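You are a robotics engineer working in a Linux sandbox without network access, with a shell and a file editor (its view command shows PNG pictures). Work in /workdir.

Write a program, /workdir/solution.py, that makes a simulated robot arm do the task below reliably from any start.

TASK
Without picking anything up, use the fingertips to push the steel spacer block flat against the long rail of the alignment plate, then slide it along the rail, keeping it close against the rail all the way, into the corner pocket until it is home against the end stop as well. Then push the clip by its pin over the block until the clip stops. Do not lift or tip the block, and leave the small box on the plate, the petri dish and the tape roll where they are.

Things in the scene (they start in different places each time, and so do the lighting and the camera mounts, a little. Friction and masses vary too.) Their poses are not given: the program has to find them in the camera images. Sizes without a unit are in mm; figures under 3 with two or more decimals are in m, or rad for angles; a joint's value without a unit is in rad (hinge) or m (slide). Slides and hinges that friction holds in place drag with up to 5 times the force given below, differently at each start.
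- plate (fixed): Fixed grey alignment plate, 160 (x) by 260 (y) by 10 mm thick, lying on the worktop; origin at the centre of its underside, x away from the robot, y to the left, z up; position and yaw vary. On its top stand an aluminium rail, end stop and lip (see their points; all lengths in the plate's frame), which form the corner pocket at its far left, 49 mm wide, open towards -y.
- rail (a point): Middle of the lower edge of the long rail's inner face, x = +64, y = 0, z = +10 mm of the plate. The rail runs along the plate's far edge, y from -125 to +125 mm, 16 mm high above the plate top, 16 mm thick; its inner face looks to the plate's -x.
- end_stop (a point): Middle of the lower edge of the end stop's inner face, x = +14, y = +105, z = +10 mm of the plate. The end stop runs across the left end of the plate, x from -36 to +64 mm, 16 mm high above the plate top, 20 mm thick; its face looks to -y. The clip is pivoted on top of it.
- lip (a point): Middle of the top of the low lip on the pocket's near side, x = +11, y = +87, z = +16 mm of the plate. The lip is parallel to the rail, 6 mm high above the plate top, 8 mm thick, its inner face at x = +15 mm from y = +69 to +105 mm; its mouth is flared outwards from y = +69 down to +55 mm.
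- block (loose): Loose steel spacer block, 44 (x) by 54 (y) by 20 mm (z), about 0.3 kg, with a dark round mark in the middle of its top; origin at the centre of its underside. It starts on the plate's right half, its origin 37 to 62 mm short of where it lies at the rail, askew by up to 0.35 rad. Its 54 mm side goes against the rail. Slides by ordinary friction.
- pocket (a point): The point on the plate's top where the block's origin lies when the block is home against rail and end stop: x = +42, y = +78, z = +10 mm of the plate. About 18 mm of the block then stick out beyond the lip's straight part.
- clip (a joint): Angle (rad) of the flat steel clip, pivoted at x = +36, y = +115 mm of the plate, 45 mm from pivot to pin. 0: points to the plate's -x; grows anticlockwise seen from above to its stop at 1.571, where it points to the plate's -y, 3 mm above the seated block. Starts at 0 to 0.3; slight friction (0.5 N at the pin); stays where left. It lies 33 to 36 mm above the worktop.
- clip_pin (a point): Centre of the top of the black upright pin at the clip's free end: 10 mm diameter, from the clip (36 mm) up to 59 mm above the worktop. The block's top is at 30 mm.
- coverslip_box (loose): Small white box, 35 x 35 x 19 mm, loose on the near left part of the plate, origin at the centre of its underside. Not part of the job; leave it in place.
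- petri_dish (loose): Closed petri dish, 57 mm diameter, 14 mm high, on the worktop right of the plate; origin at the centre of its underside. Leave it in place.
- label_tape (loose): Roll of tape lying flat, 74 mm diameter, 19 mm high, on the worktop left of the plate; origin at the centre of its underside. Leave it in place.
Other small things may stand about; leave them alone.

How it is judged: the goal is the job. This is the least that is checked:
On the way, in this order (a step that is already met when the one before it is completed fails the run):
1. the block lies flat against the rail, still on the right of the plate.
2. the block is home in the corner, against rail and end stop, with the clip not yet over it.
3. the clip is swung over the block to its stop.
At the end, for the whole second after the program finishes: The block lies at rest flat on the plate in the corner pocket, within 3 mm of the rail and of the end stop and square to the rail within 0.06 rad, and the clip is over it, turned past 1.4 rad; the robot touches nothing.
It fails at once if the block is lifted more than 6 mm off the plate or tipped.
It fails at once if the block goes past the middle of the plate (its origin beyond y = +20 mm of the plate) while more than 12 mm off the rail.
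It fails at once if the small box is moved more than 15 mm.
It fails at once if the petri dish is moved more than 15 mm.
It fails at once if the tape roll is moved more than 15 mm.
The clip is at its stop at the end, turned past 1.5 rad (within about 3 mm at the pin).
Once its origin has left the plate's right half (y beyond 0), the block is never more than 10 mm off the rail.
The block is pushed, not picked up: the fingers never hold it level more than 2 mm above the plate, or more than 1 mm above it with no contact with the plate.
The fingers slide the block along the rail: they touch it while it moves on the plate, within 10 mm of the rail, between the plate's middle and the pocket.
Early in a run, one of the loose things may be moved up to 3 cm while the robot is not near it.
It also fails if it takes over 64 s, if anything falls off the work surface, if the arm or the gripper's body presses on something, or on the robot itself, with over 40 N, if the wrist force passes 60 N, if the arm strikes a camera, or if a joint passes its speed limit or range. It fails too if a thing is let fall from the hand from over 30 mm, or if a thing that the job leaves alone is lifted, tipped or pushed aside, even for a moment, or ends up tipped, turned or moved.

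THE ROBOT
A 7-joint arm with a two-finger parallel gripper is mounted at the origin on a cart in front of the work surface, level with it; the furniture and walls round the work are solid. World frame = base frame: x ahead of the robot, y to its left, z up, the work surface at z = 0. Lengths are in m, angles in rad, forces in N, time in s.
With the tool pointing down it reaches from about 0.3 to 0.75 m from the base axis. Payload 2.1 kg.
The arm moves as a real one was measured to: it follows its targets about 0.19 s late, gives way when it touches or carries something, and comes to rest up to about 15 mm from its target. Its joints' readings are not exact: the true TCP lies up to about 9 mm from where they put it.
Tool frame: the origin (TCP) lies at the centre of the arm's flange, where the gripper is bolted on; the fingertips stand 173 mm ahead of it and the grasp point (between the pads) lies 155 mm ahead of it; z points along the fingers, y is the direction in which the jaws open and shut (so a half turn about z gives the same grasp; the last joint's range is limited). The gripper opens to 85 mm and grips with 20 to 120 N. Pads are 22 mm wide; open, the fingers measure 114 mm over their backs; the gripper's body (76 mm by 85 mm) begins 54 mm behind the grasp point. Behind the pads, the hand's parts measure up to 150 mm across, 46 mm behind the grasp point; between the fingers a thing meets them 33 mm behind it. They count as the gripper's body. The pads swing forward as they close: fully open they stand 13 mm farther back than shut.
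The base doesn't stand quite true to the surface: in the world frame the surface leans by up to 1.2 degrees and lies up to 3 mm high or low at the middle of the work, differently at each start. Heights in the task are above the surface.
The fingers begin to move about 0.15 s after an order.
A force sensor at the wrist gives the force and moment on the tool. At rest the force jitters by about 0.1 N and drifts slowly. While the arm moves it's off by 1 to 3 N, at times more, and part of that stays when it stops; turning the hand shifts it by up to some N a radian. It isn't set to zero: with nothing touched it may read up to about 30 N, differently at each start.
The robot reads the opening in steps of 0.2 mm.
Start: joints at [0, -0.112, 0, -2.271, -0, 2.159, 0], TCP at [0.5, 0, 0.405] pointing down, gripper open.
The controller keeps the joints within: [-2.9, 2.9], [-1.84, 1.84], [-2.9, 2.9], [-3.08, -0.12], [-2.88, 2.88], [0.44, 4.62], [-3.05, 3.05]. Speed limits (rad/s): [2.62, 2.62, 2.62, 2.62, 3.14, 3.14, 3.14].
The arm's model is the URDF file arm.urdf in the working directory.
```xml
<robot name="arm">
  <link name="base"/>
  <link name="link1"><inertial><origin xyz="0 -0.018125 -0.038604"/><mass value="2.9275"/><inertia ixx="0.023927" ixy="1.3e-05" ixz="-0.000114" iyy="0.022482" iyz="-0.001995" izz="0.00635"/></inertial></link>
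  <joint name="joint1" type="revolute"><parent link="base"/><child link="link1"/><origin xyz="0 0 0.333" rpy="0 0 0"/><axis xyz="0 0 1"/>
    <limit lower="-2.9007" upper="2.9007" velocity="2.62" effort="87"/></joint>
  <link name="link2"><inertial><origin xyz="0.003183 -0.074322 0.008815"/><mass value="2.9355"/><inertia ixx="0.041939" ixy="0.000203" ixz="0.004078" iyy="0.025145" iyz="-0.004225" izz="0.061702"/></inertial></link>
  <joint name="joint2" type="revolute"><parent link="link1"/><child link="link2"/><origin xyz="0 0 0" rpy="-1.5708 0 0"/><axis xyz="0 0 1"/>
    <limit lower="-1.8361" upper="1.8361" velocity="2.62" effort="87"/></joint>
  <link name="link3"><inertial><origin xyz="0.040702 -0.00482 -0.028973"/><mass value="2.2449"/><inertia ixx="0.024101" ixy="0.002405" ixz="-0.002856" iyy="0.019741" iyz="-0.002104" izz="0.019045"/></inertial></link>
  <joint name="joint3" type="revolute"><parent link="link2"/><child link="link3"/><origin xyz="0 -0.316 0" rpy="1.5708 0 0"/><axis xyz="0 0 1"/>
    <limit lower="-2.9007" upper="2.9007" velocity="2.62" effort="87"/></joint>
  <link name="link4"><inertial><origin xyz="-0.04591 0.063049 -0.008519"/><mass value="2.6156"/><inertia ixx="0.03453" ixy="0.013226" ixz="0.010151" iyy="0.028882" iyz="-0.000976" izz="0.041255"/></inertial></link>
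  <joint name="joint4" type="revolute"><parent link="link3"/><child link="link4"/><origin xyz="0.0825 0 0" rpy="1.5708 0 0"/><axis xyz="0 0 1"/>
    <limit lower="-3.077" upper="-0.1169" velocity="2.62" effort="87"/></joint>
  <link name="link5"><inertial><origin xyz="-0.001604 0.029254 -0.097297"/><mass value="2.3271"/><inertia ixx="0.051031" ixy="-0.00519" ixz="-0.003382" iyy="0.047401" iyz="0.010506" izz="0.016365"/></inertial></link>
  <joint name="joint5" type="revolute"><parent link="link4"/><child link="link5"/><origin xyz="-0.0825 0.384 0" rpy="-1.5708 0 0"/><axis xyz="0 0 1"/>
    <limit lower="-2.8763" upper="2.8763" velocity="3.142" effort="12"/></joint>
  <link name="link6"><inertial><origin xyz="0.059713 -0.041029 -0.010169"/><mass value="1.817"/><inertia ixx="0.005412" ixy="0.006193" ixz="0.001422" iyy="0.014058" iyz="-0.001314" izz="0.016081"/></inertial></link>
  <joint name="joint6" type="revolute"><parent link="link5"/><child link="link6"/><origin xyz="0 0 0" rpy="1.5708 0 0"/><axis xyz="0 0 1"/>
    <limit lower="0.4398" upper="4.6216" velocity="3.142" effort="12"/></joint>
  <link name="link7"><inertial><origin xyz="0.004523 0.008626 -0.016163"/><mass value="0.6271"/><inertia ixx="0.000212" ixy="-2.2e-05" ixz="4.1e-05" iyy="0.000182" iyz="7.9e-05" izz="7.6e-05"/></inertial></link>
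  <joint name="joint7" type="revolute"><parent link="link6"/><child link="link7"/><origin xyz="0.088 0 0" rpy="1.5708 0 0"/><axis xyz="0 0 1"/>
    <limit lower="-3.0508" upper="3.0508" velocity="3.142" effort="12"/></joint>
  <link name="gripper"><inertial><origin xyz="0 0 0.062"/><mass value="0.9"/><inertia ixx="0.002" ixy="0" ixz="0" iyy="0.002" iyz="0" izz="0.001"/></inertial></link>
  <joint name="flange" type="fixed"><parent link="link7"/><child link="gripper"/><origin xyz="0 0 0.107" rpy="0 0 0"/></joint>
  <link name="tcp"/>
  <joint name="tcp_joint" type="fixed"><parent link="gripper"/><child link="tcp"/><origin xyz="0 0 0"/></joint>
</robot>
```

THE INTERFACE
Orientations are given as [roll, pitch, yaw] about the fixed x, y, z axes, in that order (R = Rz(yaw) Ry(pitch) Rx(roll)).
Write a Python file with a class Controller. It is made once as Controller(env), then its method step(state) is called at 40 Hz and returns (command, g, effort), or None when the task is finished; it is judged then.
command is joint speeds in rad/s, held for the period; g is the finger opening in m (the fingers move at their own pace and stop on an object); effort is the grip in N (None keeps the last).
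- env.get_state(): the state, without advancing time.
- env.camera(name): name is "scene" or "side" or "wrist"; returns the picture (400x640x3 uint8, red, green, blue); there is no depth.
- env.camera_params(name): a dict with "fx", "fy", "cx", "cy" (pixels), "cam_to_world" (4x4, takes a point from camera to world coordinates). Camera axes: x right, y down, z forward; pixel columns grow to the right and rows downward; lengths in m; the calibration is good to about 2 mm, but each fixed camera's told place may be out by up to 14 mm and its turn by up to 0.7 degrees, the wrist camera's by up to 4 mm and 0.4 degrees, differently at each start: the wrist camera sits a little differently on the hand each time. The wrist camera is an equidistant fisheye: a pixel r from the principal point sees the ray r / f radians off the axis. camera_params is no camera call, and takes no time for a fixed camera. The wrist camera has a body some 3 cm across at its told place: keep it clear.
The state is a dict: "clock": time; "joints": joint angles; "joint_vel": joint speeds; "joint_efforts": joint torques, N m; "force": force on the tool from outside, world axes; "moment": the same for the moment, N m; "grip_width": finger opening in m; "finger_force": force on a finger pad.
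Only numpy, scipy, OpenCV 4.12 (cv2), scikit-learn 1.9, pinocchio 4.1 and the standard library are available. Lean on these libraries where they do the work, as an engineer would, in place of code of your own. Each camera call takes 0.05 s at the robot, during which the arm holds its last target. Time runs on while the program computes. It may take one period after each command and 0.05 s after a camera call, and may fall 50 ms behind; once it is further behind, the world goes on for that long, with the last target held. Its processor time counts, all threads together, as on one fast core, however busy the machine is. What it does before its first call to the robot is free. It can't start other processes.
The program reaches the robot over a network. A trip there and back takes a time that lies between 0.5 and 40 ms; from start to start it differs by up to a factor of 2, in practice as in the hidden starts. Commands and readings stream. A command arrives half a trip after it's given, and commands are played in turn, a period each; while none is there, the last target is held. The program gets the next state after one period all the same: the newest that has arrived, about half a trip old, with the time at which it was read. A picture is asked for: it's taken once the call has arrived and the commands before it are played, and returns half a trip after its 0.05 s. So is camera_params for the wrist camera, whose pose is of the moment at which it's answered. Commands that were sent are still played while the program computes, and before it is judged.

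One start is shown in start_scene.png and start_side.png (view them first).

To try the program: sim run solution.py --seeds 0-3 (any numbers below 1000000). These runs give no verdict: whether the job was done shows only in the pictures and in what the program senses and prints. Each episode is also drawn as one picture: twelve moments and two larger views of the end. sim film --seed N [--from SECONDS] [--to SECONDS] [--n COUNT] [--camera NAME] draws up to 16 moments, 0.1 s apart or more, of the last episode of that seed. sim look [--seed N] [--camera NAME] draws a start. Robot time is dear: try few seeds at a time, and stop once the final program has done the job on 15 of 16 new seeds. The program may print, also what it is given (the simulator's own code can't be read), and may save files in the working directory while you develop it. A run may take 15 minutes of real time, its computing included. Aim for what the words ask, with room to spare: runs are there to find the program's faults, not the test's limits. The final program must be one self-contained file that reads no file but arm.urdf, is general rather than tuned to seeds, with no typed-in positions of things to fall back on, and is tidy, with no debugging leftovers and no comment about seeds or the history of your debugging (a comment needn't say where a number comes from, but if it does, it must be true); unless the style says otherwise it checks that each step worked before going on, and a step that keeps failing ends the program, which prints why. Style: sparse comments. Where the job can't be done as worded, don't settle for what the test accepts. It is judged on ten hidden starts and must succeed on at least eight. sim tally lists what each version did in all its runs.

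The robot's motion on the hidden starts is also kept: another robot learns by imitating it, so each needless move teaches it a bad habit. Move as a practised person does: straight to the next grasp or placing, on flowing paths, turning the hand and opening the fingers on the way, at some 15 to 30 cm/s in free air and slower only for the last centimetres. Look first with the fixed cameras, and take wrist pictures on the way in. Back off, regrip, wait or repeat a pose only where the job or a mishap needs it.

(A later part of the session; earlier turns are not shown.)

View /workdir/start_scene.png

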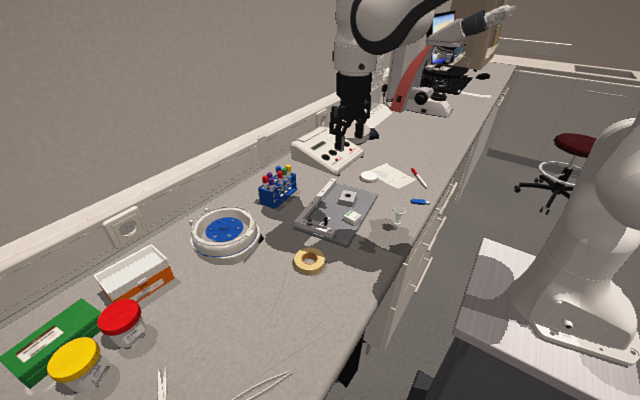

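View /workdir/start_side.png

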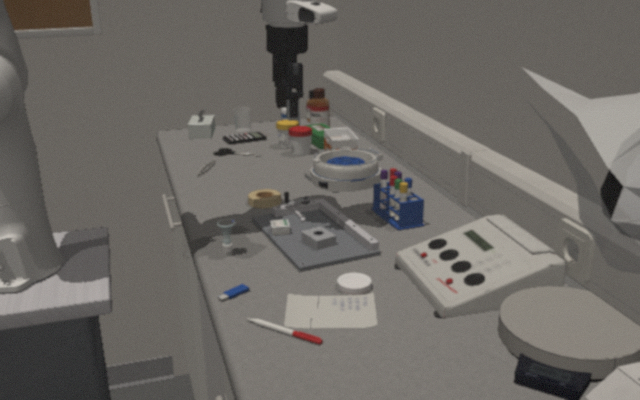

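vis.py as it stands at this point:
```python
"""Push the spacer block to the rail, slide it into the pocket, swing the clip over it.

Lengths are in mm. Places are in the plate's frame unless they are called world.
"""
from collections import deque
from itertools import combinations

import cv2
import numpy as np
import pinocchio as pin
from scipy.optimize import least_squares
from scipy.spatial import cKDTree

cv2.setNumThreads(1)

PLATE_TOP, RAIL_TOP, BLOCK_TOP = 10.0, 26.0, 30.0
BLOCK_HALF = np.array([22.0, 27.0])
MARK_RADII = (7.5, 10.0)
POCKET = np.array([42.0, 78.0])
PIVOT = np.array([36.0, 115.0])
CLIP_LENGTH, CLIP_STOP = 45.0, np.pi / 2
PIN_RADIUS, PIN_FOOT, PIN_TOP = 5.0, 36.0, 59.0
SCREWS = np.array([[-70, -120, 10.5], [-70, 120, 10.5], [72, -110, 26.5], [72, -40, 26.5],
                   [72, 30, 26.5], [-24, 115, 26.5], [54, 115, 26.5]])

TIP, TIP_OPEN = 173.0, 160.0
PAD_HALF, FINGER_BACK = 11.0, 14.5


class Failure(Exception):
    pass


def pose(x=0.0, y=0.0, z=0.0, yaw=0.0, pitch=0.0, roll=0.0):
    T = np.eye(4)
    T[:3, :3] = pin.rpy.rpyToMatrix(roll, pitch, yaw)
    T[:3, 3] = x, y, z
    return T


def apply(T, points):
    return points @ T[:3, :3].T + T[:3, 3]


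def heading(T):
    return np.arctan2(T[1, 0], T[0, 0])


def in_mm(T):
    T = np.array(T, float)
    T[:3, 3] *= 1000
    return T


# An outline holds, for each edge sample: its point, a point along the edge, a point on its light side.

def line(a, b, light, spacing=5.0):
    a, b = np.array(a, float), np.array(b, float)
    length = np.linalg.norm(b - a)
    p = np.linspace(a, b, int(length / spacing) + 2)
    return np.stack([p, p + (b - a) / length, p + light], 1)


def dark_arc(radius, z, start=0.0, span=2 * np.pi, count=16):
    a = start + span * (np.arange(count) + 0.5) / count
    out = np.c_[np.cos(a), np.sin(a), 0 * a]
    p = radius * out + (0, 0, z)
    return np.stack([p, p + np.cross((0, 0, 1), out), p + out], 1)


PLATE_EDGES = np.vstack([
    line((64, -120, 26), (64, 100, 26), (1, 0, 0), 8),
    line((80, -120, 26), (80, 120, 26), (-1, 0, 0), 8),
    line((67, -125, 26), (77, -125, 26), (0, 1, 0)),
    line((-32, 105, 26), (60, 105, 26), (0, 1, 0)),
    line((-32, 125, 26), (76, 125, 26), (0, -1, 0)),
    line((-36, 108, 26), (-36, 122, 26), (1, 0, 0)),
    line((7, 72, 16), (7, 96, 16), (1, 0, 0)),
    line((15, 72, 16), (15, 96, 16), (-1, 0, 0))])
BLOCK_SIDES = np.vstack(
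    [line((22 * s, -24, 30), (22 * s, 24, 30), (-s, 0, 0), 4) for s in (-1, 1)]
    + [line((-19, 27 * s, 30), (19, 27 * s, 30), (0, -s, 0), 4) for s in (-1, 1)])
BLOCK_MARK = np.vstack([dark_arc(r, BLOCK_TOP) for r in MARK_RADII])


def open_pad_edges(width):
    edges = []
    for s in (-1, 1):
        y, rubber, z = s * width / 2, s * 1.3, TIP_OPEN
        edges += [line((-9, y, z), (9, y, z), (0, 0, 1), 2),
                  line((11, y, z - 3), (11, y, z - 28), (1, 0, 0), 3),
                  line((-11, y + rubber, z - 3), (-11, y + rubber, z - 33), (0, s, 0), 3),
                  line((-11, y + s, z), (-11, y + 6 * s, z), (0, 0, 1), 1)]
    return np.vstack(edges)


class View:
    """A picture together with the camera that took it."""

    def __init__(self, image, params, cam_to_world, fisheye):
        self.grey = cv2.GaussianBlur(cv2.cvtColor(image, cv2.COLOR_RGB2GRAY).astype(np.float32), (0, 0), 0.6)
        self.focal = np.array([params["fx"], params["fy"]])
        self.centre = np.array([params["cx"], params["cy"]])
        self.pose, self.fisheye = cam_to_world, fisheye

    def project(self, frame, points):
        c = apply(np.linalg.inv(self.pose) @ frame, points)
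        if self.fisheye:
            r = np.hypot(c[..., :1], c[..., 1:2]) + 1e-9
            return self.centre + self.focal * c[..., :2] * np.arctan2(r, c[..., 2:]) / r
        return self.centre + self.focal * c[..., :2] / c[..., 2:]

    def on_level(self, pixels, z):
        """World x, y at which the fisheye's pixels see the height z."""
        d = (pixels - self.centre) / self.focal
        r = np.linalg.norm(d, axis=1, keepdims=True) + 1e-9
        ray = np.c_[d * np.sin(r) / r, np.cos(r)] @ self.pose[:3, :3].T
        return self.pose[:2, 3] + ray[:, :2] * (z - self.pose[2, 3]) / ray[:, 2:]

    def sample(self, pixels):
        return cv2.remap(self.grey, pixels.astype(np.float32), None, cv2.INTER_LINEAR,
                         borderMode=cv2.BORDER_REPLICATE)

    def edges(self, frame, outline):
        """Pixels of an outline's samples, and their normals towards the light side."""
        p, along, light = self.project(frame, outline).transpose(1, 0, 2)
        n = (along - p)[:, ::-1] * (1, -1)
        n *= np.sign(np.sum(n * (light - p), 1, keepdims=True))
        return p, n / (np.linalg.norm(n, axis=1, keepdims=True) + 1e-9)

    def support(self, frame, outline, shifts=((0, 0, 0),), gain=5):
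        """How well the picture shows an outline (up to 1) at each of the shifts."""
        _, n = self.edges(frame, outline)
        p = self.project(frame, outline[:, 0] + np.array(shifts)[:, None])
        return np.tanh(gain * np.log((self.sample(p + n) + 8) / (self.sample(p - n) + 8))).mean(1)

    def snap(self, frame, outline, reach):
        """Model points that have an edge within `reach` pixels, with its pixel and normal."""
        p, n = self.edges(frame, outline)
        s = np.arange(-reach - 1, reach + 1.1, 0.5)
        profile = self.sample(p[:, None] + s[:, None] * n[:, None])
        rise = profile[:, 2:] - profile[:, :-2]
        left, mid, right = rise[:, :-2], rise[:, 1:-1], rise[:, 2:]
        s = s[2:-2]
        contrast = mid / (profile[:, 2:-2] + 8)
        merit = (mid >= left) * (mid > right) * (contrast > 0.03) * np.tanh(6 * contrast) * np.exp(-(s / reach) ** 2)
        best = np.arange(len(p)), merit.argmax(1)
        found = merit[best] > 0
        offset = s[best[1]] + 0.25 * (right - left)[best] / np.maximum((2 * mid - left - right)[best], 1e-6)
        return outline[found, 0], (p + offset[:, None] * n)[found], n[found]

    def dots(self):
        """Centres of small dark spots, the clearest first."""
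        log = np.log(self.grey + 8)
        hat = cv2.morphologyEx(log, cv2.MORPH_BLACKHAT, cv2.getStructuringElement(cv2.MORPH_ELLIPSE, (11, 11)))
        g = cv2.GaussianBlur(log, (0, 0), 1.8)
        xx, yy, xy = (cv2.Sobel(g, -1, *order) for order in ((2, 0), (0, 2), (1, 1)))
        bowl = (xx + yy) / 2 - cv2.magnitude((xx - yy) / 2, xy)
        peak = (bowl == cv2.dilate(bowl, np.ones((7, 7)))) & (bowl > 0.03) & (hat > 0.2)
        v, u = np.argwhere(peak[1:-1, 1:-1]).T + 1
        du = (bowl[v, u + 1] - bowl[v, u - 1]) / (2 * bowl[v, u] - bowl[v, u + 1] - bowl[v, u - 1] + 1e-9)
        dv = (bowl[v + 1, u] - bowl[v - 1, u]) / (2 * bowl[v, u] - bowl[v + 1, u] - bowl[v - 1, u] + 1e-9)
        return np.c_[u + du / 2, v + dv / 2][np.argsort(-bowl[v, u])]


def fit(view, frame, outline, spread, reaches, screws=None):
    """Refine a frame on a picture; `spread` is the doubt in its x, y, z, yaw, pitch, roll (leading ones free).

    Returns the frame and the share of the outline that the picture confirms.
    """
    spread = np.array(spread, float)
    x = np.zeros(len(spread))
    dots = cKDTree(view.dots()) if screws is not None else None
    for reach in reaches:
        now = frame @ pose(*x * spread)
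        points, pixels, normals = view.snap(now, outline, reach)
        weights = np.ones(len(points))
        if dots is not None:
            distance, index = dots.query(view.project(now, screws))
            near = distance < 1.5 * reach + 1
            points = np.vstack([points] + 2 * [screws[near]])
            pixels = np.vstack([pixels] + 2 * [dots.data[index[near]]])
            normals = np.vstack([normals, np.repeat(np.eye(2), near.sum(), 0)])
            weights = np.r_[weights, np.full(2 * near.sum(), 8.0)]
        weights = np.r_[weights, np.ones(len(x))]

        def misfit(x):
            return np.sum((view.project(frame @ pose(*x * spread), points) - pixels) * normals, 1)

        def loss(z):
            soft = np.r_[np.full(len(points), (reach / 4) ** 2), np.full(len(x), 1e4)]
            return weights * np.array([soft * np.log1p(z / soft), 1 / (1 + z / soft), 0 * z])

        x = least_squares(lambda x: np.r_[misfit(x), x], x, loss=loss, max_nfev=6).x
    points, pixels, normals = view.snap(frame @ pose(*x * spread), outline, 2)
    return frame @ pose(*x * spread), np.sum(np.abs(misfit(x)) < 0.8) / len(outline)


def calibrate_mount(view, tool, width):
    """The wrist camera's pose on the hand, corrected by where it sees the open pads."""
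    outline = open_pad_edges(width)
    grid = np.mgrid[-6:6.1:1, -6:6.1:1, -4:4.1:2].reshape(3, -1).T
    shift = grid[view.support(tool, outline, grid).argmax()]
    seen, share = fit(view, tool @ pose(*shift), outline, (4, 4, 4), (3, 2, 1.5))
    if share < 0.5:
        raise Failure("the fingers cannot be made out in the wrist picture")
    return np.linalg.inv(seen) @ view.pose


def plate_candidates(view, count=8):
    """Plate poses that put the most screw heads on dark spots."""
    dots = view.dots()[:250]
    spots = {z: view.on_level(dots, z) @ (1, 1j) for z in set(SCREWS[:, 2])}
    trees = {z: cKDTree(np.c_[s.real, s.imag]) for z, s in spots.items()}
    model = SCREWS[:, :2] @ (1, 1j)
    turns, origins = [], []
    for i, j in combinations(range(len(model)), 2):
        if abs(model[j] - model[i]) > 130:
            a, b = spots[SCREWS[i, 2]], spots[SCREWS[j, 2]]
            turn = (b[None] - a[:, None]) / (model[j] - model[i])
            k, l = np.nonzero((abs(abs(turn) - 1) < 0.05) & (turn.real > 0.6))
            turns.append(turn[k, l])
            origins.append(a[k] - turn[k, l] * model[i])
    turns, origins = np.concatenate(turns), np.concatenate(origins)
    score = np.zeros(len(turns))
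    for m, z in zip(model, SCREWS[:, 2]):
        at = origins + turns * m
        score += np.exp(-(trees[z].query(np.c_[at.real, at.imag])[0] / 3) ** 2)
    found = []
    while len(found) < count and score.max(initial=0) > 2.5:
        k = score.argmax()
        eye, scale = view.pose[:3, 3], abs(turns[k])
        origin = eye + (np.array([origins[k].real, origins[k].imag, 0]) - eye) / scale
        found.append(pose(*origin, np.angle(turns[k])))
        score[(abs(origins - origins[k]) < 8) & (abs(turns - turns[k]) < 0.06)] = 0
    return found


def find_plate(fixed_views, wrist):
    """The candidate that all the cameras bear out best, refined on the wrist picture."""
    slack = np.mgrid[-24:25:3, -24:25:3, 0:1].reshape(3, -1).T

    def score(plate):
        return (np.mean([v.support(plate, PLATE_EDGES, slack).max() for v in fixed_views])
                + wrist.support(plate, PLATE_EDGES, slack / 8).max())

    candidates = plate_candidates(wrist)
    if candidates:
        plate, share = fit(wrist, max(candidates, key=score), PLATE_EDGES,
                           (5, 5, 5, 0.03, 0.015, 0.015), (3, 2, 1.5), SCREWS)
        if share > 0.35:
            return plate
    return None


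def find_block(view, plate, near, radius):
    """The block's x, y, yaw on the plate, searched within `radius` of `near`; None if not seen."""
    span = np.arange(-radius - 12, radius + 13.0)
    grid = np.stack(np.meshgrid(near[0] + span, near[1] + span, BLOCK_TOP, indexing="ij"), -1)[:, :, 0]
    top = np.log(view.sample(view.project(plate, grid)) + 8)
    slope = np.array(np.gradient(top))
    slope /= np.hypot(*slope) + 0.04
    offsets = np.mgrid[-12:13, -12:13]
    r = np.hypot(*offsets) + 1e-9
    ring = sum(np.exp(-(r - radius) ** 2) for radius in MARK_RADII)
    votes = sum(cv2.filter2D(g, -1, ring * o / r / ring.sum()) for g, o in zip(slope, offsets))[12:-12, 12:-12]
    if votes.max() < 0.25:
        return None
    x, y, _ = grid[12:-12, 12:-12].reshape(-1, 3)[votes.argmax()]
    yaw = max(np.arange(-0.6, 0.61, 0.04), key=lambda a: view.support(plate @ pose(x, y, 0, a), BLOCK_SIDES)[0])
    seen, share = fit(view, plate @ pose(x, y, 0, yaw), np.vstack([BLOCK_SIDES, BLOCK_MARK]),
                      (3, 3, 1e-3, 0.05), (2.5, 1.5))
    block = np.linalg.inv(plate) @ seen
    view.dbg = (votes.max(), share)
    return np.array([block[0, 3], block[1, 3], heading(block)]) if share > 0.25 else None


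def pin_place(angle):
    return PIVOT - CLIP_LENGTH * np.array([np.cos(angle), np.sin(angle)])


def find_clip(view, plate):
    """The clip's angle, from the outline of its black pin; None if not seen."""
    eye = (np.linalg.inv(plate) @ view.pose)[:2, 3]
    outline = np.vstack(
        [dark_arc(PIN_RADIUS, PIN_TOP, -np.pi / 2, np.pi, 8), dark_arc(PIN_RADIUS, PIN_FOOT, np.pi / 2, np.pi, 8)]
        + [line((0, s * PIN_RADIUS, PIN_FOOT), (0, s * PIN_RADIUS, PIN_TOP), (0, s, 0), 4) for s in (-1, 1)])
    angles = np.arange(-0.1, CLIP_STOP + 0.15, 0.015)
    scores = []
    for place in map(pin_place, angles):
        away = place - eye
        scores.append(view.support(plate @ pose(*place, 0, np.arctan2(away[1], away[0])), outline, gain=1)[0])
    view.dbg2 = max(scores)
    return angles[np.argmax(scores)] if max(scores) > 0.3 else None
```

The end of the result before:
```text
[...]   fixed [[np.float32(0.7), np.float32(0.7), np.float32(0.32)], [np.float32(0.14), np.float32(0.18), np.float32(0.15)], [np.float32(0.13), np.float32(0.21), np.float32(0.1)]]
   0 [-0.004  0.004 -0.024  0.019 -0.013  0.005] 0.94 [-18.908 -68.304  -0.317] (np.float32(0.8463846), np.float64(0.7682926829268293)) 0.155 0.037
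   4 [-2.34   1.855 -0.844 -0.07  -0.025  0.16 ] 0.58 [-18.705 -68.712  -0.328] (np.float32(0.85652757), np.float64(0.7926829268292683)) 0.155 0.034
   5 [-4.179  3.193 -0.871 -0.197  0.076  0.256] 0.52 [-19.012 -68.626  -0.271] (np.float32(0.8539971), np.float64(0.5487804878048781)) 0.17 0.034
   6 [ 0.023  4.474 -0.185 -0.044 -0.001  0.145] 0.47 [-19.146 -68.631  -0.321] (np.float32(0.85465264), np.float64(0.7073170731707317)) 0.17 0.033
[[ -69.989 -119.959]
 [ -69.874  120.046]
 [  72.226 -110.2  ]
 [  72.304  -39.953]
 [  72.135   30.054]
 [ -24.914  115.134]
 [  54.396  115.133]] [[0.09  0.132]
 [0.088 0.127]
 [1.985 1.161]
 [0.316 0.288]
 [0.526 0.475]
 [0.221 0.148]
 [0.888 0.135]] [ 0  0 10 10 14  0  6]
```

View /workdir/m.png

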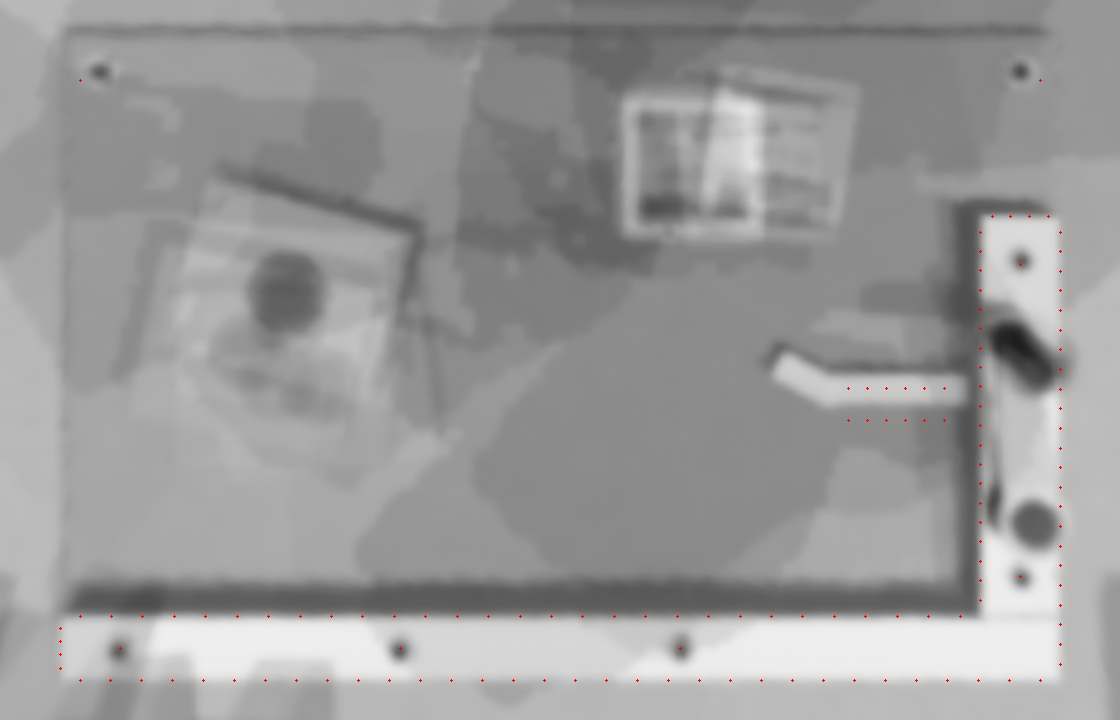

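```bash
cd /workdir; sed -i 's/\[-24, 115, 26.5\], \[54, 115/[-25, 115, 26.5], [54.5, 115/' vis.py
cat > ctl.py <<'E'


class Arm:
    """Makes the fingertips follow a smoothed stream of world set points (x, y, z, yaw), hand pointing down."""

    def __init__(self):
        self.model = pin.buildModelFromUrdf("arm.urdf")
        self.data = self.model.createData()
        self.tcp = self.model.getFrameId("tcp")
        self.window = np.hanning(13)[1:-1] / np.hanning(13).sum()

    def start(self, joints):
        self.target = np.array(joints, float)
        self.stiction = np.zeros(7)
        self.trim = np.zeros(6)
        self.setpoint = self.place(joints)
        self.queue = deque([self.setpoint] * len(self.window), len(self.window))
        self.sent = deque([self.setpoint] * 14, 14)

    def tool(self, joints):
        pin.framesForwardKinematics(self.model, self.data, np.asarray(joints, float))
        return in_mm(self.data.oMf[self.tcp].homogeneous)

    def place(self, joints):
        T = self.tool(joints)
        return np.r_[apply(T, np.array([0, 0, TIP])), heading(T)]

    def error(self, place, joints):
        T = self.tool(joints)
        down = pose(yaw=place[3], roll=np.pi)[:3, :3]
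        return np.r_[place[:3] - apply(T, np.array([0, 0, TIP])), pin.log3(down @ T[:3, :3].T)]

    def command(self, joints, yielding):
        """Joint speeds for this period; errors along the direction `yielding` are left uncorrected."""
        self.queue.append(self.setpoint)
        self.sent.append(self.window @ np.array(self.queue))

        # The arm runs late, so it is compared with the nearest of the set points that are due by now.
        due = np.array(self.sent)[:7]
        due = due[np.linalg.norm((due - self.place(joints)) * PER_UNIT, axis=1).argmin()]
        error = self.error(due, joints)
        if yielding is not None:
            error[:3] -= yielding * (error[:3] @ yielding)
            error[3:] = 0
        self.trim = np.clip(self.trim + TRIM_GAIN * DT * error, -TRIM_LIMIT, TRIM_LIMIT)

        twist = self.error(self.sent[-1], self.target) + self.trim
        J = pin.computeFrameJacobian(self.model, self.data, self.target, self.tcp, pin.LOCAL_WORLD_ALIGNED)
        J[:3] = 1000 * J[:3] - pin.skew(TIP * self.tool(self.target)[:3, 2]) @ J[3:]
        step = np.linalg.pinv(J) @ twist
        step /= max(1, np.abs(step).max() / (MAX_JOINT_SPEED * DT))
        self.target = self.target + step
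        stiction = np.clip(self.stiction + 1.5 * step, -STICTION, STICTION)
        step, self.stiction = step + stiction - self.stiction, stiction
        return step / DT


class Controller:
    def __init__(self, env):
        self.env = env
        self.arm = Arm()
        self.opening = 85.0
        self.yielding = None
        self.forces = deque(maxlen=4)
        self.script = self.run()

    def step(self, state):
        self.state = state
        self.forces.append(np.array(state["force"]))
        try:
            next(self.script)
        except StopIteration:
            return None
        return self.arm.command(state["joints"], self.yielding), self.opening / 1000, 20.0

    # Sensing

    def force(self):
        return np.mean(self.forces, 0)

    def to_world(self, place):
        return np.r_[apply(self.plate, np.array(place[:3], float)), place[3] + heading(self.plate)]

    def to_plate(self, place):
        return np.r_[apply(np.linalg.inv(self.plate), place[:3]), place[3] - heading(self.plate)]

    def tips(self):
        return self.to_plate(self.arm.place(self.state["joints"]))

    def camera_view(self, name):
        image, params = self.env.camera(name), self.env.camera_params(name)
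        return View(image, params, in_mm(params["cam_to_world"]), name == "wrist")

    def survey(self):
        fixed = [self.camera_view("scene"), self.camera_view("side")]
        view = self.camera_view("wrist")
        self.lens = self.env.camera_params("wrist")
        tool = self.arm.tool(self.state["joints"])
        self.mount = calibrate_mount(view, tool, 1000 * self.state["grip_width"])
        view.pose = tool @ self.mount
        self.plate = find_plate(fixed, view)
        if self.plate is None:
            raise Failure("the plate is not in sight")
        self.block = find_block(view, self.plate, (-5, -65), 65)
        self.clip = find_clip(view, self.plate)
        if self.block is None or self.clip is None:
            raise Failure("the block or the clip's pin is not in sight")

    def look(self):
        """Take a wrist picture without stopping and register the plate anew: the joint readings' error varies."""
        before = self.env.get_state()
        image = self.env.camera("wrist")
        after = self.env.get_state()
        w = np.clip(1 - EXPOSURE / max(after["clock"] - before["clock"], EXPOSURE), 0, 1)
        joints = (1 - w) * np.array(before["joints"]) + w * np.array(after["joints"])
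        view = View(image, self.lens, self.arm.tool(joints) @ self.mount, True)
        plate, share = fit(view, self.plate, PLATE_EDGES, (3, 3, 3, 0.01, 0.005, 0.005), (9, 4, 1.5), SCREWS)
        if share > 0.25:
            self.plate = plate
        return view

    def track_block(self, radius):
        block = find_block(self.look(), self.plate, self.block, radius)
        if block is not None:
            self.block = block
        return block is not None

    # Moving

    def glide(self, x, y, z, speed, yaw=0.0):
        start, goal = self.arm.setpoint, self.to_world((x, y, z, yaw))
        count = max(1, round(np.linalg.norm((goal - start) * PER_UNIT) / (speed * DT)))
        for self.arm.setpoint in np.linspace(start, goal, count + 1)[1:]:
            yield
            if np.linalg.norm(self.force() - self.rest_force) > MAX_FORCE:
                raise Failure("the hand ran into something")

    def press(self, direction, drift=(0, 0)):
        """Creep on until the push is resisted; returns where the fingertips stand, None if nothing resists."""
        along = self.plate[:3, :2] @ direction
        step = np.r_[self.plate[:3, :2] @ np.add(direction, drift), 0, 0] * CREEP * DT
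        self.yielding = along
        resistance = []
        for _ in range(round(PRESS_TRAVEL / (CREEP * DT))):
            self.arm.setpoint = self.arm.setpoint + step
            yield
            resistance.append(-self.force() @ along)
            if resistance[-1] - np.median(resistance[:8]) > PRESS_FORCE or \
                    resistance[-1] + self.rest_force @ along > 2.5 * PRESS_FORCE:
                return self.tips()
        return None

    def release(self, direction):
        """Take the load off and step clear, so that leaving drags nothing along."""
        clear = self.tips()
        clear[:2] -= 5 * np.array(direction)
        here = self.to_plate(self.arm.setpoint)
        here[:2] += np.array(direction) * ((clear - here)[:2] @ direction)
        yield from self.glide(*here[:3], 120, here[3])
        yield from self.wait(0.1)
        self.yielding = None

    def wait(self, seconds):
        for _ in range(round(seconds / DT)):
            yield

    def rise(self, z, speed):
        x, y, _, yaw = self.to_plate(self.arm.setpoint)
        yield from self.glide(x, y, z, speed, yaw)

    # The job

    def behind_block(self):
        x, y, yaw = self.block
        reach = BLOCK_HALF @ (np.cos(yaw), abs(np.sin(yaw)))
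        return x - reach - PAD_HALF - 10, y - BLOCK_HALF[0] * np.sin(yaw) / 2

    def push_to_rail(self):
        yield from self.glide(*self.behind_block(), 60, FAST)
        self.track_block(45)
        self.opening = SPREAD
        yield from self.glide(*self.behind_block(), 36, 90)
        self.track_block(45)
        x, y = self.behind_block()
        yield from self.glide(x, y, PUSH_HEIGHT, 70)
        yield from self.glide(x + 6, y, PUSH_HEIGHT, 40)
        contact = POCKET[0] - BLOCK_HALF[0] - PAD_HALF
        yield from self.glide(contact - 3, y, PUSH_HEIGHT, 60)
        stop = yield from self.press((1, 0))
        print("rail", stop, self.state["clock"])
        self.block = np.array([POCKET[0], y, 0])
        seen = self.track_block(12)
        print(seen, self.block, self.tips())
        yield from self.release((1, 0))

    def slide_home(self):
        self.opening = 0.0
        tail = self.block[1] - BLOCK_HALF[1] - FINGER_BACK
        yield from self.glide(-2, tail - 11, PUSH_HEIGHT + 3, 130)
        yield from self.glide(34, tail - 11, PUSH_HEIGHT, 110)
        yield from self.glide(35, tail + 2, PUSH_HEIGHT, 50)
        print(self.track_block(12), self.block, self.tips())
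        contact = POCKET[1] - BLOCK_HALF[1] - FINGER_BACK
        yield from self.glide(38, 0, PUSH_HEIGHT, 80)
        self.look()
        yield from self.glide(40, contact - 4, PUSH_HEIGHT, 70)
        stop = yield from self.press((0, 1), (0.1, 0))
        print("stop", stop, self.state["clock"])
        yield from self.release((0, 1))
        yield from self.rise(65, 150)
        yield from self.glide(20, 55, 76, 150)
        self.block = np.r_[POCKET, 0]
        print(self.track_block(12), self.block, self.tips())

    def behind_pin(self, angle, gap=0.0):
        return pin_place(angle) - (PIN_RADIUS + FINGER_BACK + gap) * np.array([np.sin(angle), -np.cos(angle)])

    def swing_clip(self):
        start = self.behind_pin(self.clip, 8)
        yield from self.glide(*start, 76, 200, self.clip)
        yield from self.glide(*start, 62, 80, self.clip)
        self.look()
        yield from self.glide(*self.behind_pin(self.clip, 8), PIN_HEIGHT, 70, self.clip)
        yield from self.glide(*self.behind_pin(self.clip), PIN_HEIGHT, 40, self.clip)
        for angle in np.linspace(self.clip, CLIP_STOP - 0.1, 9)[1:]:
            yield from self.glide(*self.behind_pin(angle), PIN_HEIGHT, 110, angle)
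        stop = yield from self.press((1, 0))
        print("clip", stop, self.state["clock"])
        yield from self.release((1, 0))
        yield from self.rise(110, 160)
        yield from self.wait(0.5)
        view = self.look()
        print(find_clip(view, self.plate), find_block(view, self.plate, POCKET, 8), self.tips())

    def run(self):
        self.arm.start(self.state["joints"])
        self.rest_force = self.force()
        try:
            self.survey()
            print(self.block, self.clip)
            yield from self.push_to_rail()
            yield from self.slide_home()
            yield from self.swing_clip()
        except Failure as reason:
            print("Stopped:", reason)
E
python3 - <<'E'
s=open('/workdir/vis.py').read()
s=s.replace('''FINGER_BACK = 11.0, 14.5
''','''FINGER_BACK = 11.0, 14.5
SPREAD = 26.0
PUSH_HEIGHT, PIN_HEIGHT = 20.0, 45.0

DT, EXPOSURE = 0.025, 0.05
FAST, CREEP = 250.0, 22.0
PER_UNIT = np.array([1, 1, 1, 80.0])  # mm of travel that a radian of yaw counts as
MAX_JOINT_SPEED = 1.6
STICTION = np.array([2, 5, 2, 6, 5, 12, 12]) / 1000
TRIM_GAIN = 3.0
TRIM_LIMIT = np.array([15, 15, 15, 0.05, 0.05, 0.05])
PRESS_FORCE, MAX_FORCE = 4.5, 25.0
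PRESS_TRAVEL = 35.0
''')
open('/workdir/vis.py','w').write(s)
E
cat > dbg.py <<'E'


import pickle, zlib
_C = Controller
class Controller(_C):
    def __init__(s, env):
        s.L=[]; s.P=[]; s.first=None
        super().__init__(env)
    def camera_view(s,n):
        v=super().camera_view(n); s.P.append(dict(n=n,v=v.__dict__,t=0)); return v
    def look(s):
        old=s.plate.copy(); v=super().look()
        s.P.append(dict(n='look',v=v.__dict__,old=old,plate=s.plate.copy(),t=s.state['clock'],tips=s.tips(),block=s.block.copy())); return v
    def step(s,st):
        r=super().step(st)
        if hasattr(s,'plate') and s.plate is not None:
            if s.first is None: s.first=s.plate.copy()
            s.L.append(dict(st=st,tips=s.tips(),ref=s.to_plate(s.arm.sent[-1]),trim=s.arm.trim.copy(),f=(st['force']-s.rest_force)@s.plate[:3,:3],y=s.yielding is not None,cmd=None if r is None else r[0]))
        if r is None:
            k=zlib.crc32(s.P[0]['v']['grey'].tobytes()); print('LOG',k)
            pickle.dump((s.L,s.P,s.first,getattr(s,'mount',None)),open(f'data/r{k}.pkl','wb'))
        return r
    def run(s):
        yield from super().run()
        if TOUCH:
            yield from s.glide(-25,-50,60,250,1.0)
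            yield from s.glide(-25,-50,22,100,1.0)
            yield from s.wait(.6); s.look()
            f0=s.force(); s.yielding=np.array([0,0,1.]); out=[]
            for i in range(100):
                s.arm.setpoint=s.arm.setpoint-(0,0,.3,0); yield
                out.append((s.tips()[2],(s.force()-f0)[2]))
                if out[-1][1]>5: break
            print('touch',np.round(out[-20::3],1).tolist()); s.look(); print(s.tips())
            yield from s.rise(50,100)
np.set_printoptions(precision=2,suppress=True)
E
cat > go.sh <<'E'
#!/bin/bash
# usage: go.sh seeds touch
cat vis.py ctl.py dbg.py > dev.py; echo "TOUCH=${2:-0}" >> dev.py
sim run dev.py --seeds $1 | tee out.txt
awk '/^seed [0-9]+:/{s=$2; sub(":","",s)} /LOG/{system("mv data/r"$2".pkl data/run"s".pkl")}' out.txt
E
cat > pl.py <<'E'
import pickle,sys,numpy as np,pinocchio as pin
np.set_printoptions(precision=1,suppress=True,linewidth=170,floatmode='fixed')
L,P,first,mount=pickle.load(open(f'data/run{sys.argv[1]}.pkl','rb'))
for p in P:
    if p['n']=='look':
        T=np.linalg.inv(first)@p['plate'];print('look',round(p['t'],2),p['tips'],T[:3,3],np.degrees(pin.rpy.matrixToRpy(T[:3,:3])))
if len(sys.argv)>2:
  k=np.array([1,1,1,57.3])
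  for l in L[::int(sys.argv[2])]: print('%.2f'%l['st']['clock'],l['ref']*k,l['tips']*k,l['f'],l['trim'][:3],'P'*l['y'])
E
chmod +x go.sh; ./go.sh 0-1 1; python3 pl.py 0 4
```

```text
seed 0: stopped at 2.71 s: the program stopped with an error, or used up its computing time (2.71 s, 0.25 s of it while the program computed)
  peaks (forces smoothed over 0.04 s; joint_speed as a share of its limit): {'wrist_N': 1.62, 'joint_speed': 0.2}
  printed:
    Traceback (most recent call last):
      File "/workdir/dev.py", line 566, in step
        r=super().step(st)
      File "/workdir/dev.py", line 377, in step
        next(self.script)
        ~~~~^^^^^^^^^^^^^
      File "/workdir/dev.py", line 575, in run
        yield from super().run()
      File "/workdir/dev.py", line 547, in run
        yield from self.push_to_rail()
      File "/workdir/dev.py", line 495, in push_to_rail
        stop = yield from self.press((1, 0))
               ^^^^^^^^^^^^^^^^^^^^^^^^^^^^^
      File "/workdir/dev.py", line 451, in press
        self.arm.setpoint = self.arm.setpoint + step
                            ~~~~~~~~~~~~~~~~~~^~~~~~
    ValueError: operands could not be broadcast together with shapes (4,) (5,) 
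    [  4.27 -59.45   0.12] 0.10999999999999999
seed 1: stopped at 2.92 s: the program stopped with an error, or used up its computing time (2.92 s, 0.31 s of it while the program computed)
  peaks (forces smoothed over 0.04 s; joint_speed as a share of its limit): {'wrist_N': 1.63, 'joint_speed': 0.21}
  printed:
    Traceback (most recent call last):
      File "/workdir/dev.py", line 566, in step
        r=super().step(st)
      File "/workdir/dev.py", line 377, in step
        next(self.script)
        ~~~~^^^^^^^^^^^^^
      File "/workdir/dev.py", line 575, in run
        yield from super().run()
      File "/workdir/dev.py", line 547, in run
        yield from self.push_to_rail()
      File "/workdir/dev.py", line 495, in push_to_rail
        stop = yield from self.press((1, 0))
               ^^^^^^^^^^^^^^^^^^^^^^^^^^^^^
      File "/workdir/dev.py", line 451, in press
        self.arm.setpoint = self.arm.setpoint + step
                            ~~~~~~~~~~~~~~~~~~^~~~~~
    ValueError: operands could not be broadcast together with shapes (4,) (5,) 
    [-12.29 -67.45  -0.07] 0.215
seed 0 drawn, picture: /workdir/pics/film_8_0.png
seed 1 drawn, picture: /workdir/pics/film_8_1.png
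2 run
Traceback (most recent call last):
  File "/workdir/pl.py", line 3, in <module>
    L,P,first,mount=pickle.load(open(f'data/run{sys.argv[1]}.pkl','rb'))
                                ~~~~^^^^^^^^^^^^^^^^^^^^^^^^^^^^^^^^^^^
FileNotFoundError: [Errno 2] No such file or directory: 'data/run0.pkl'
```

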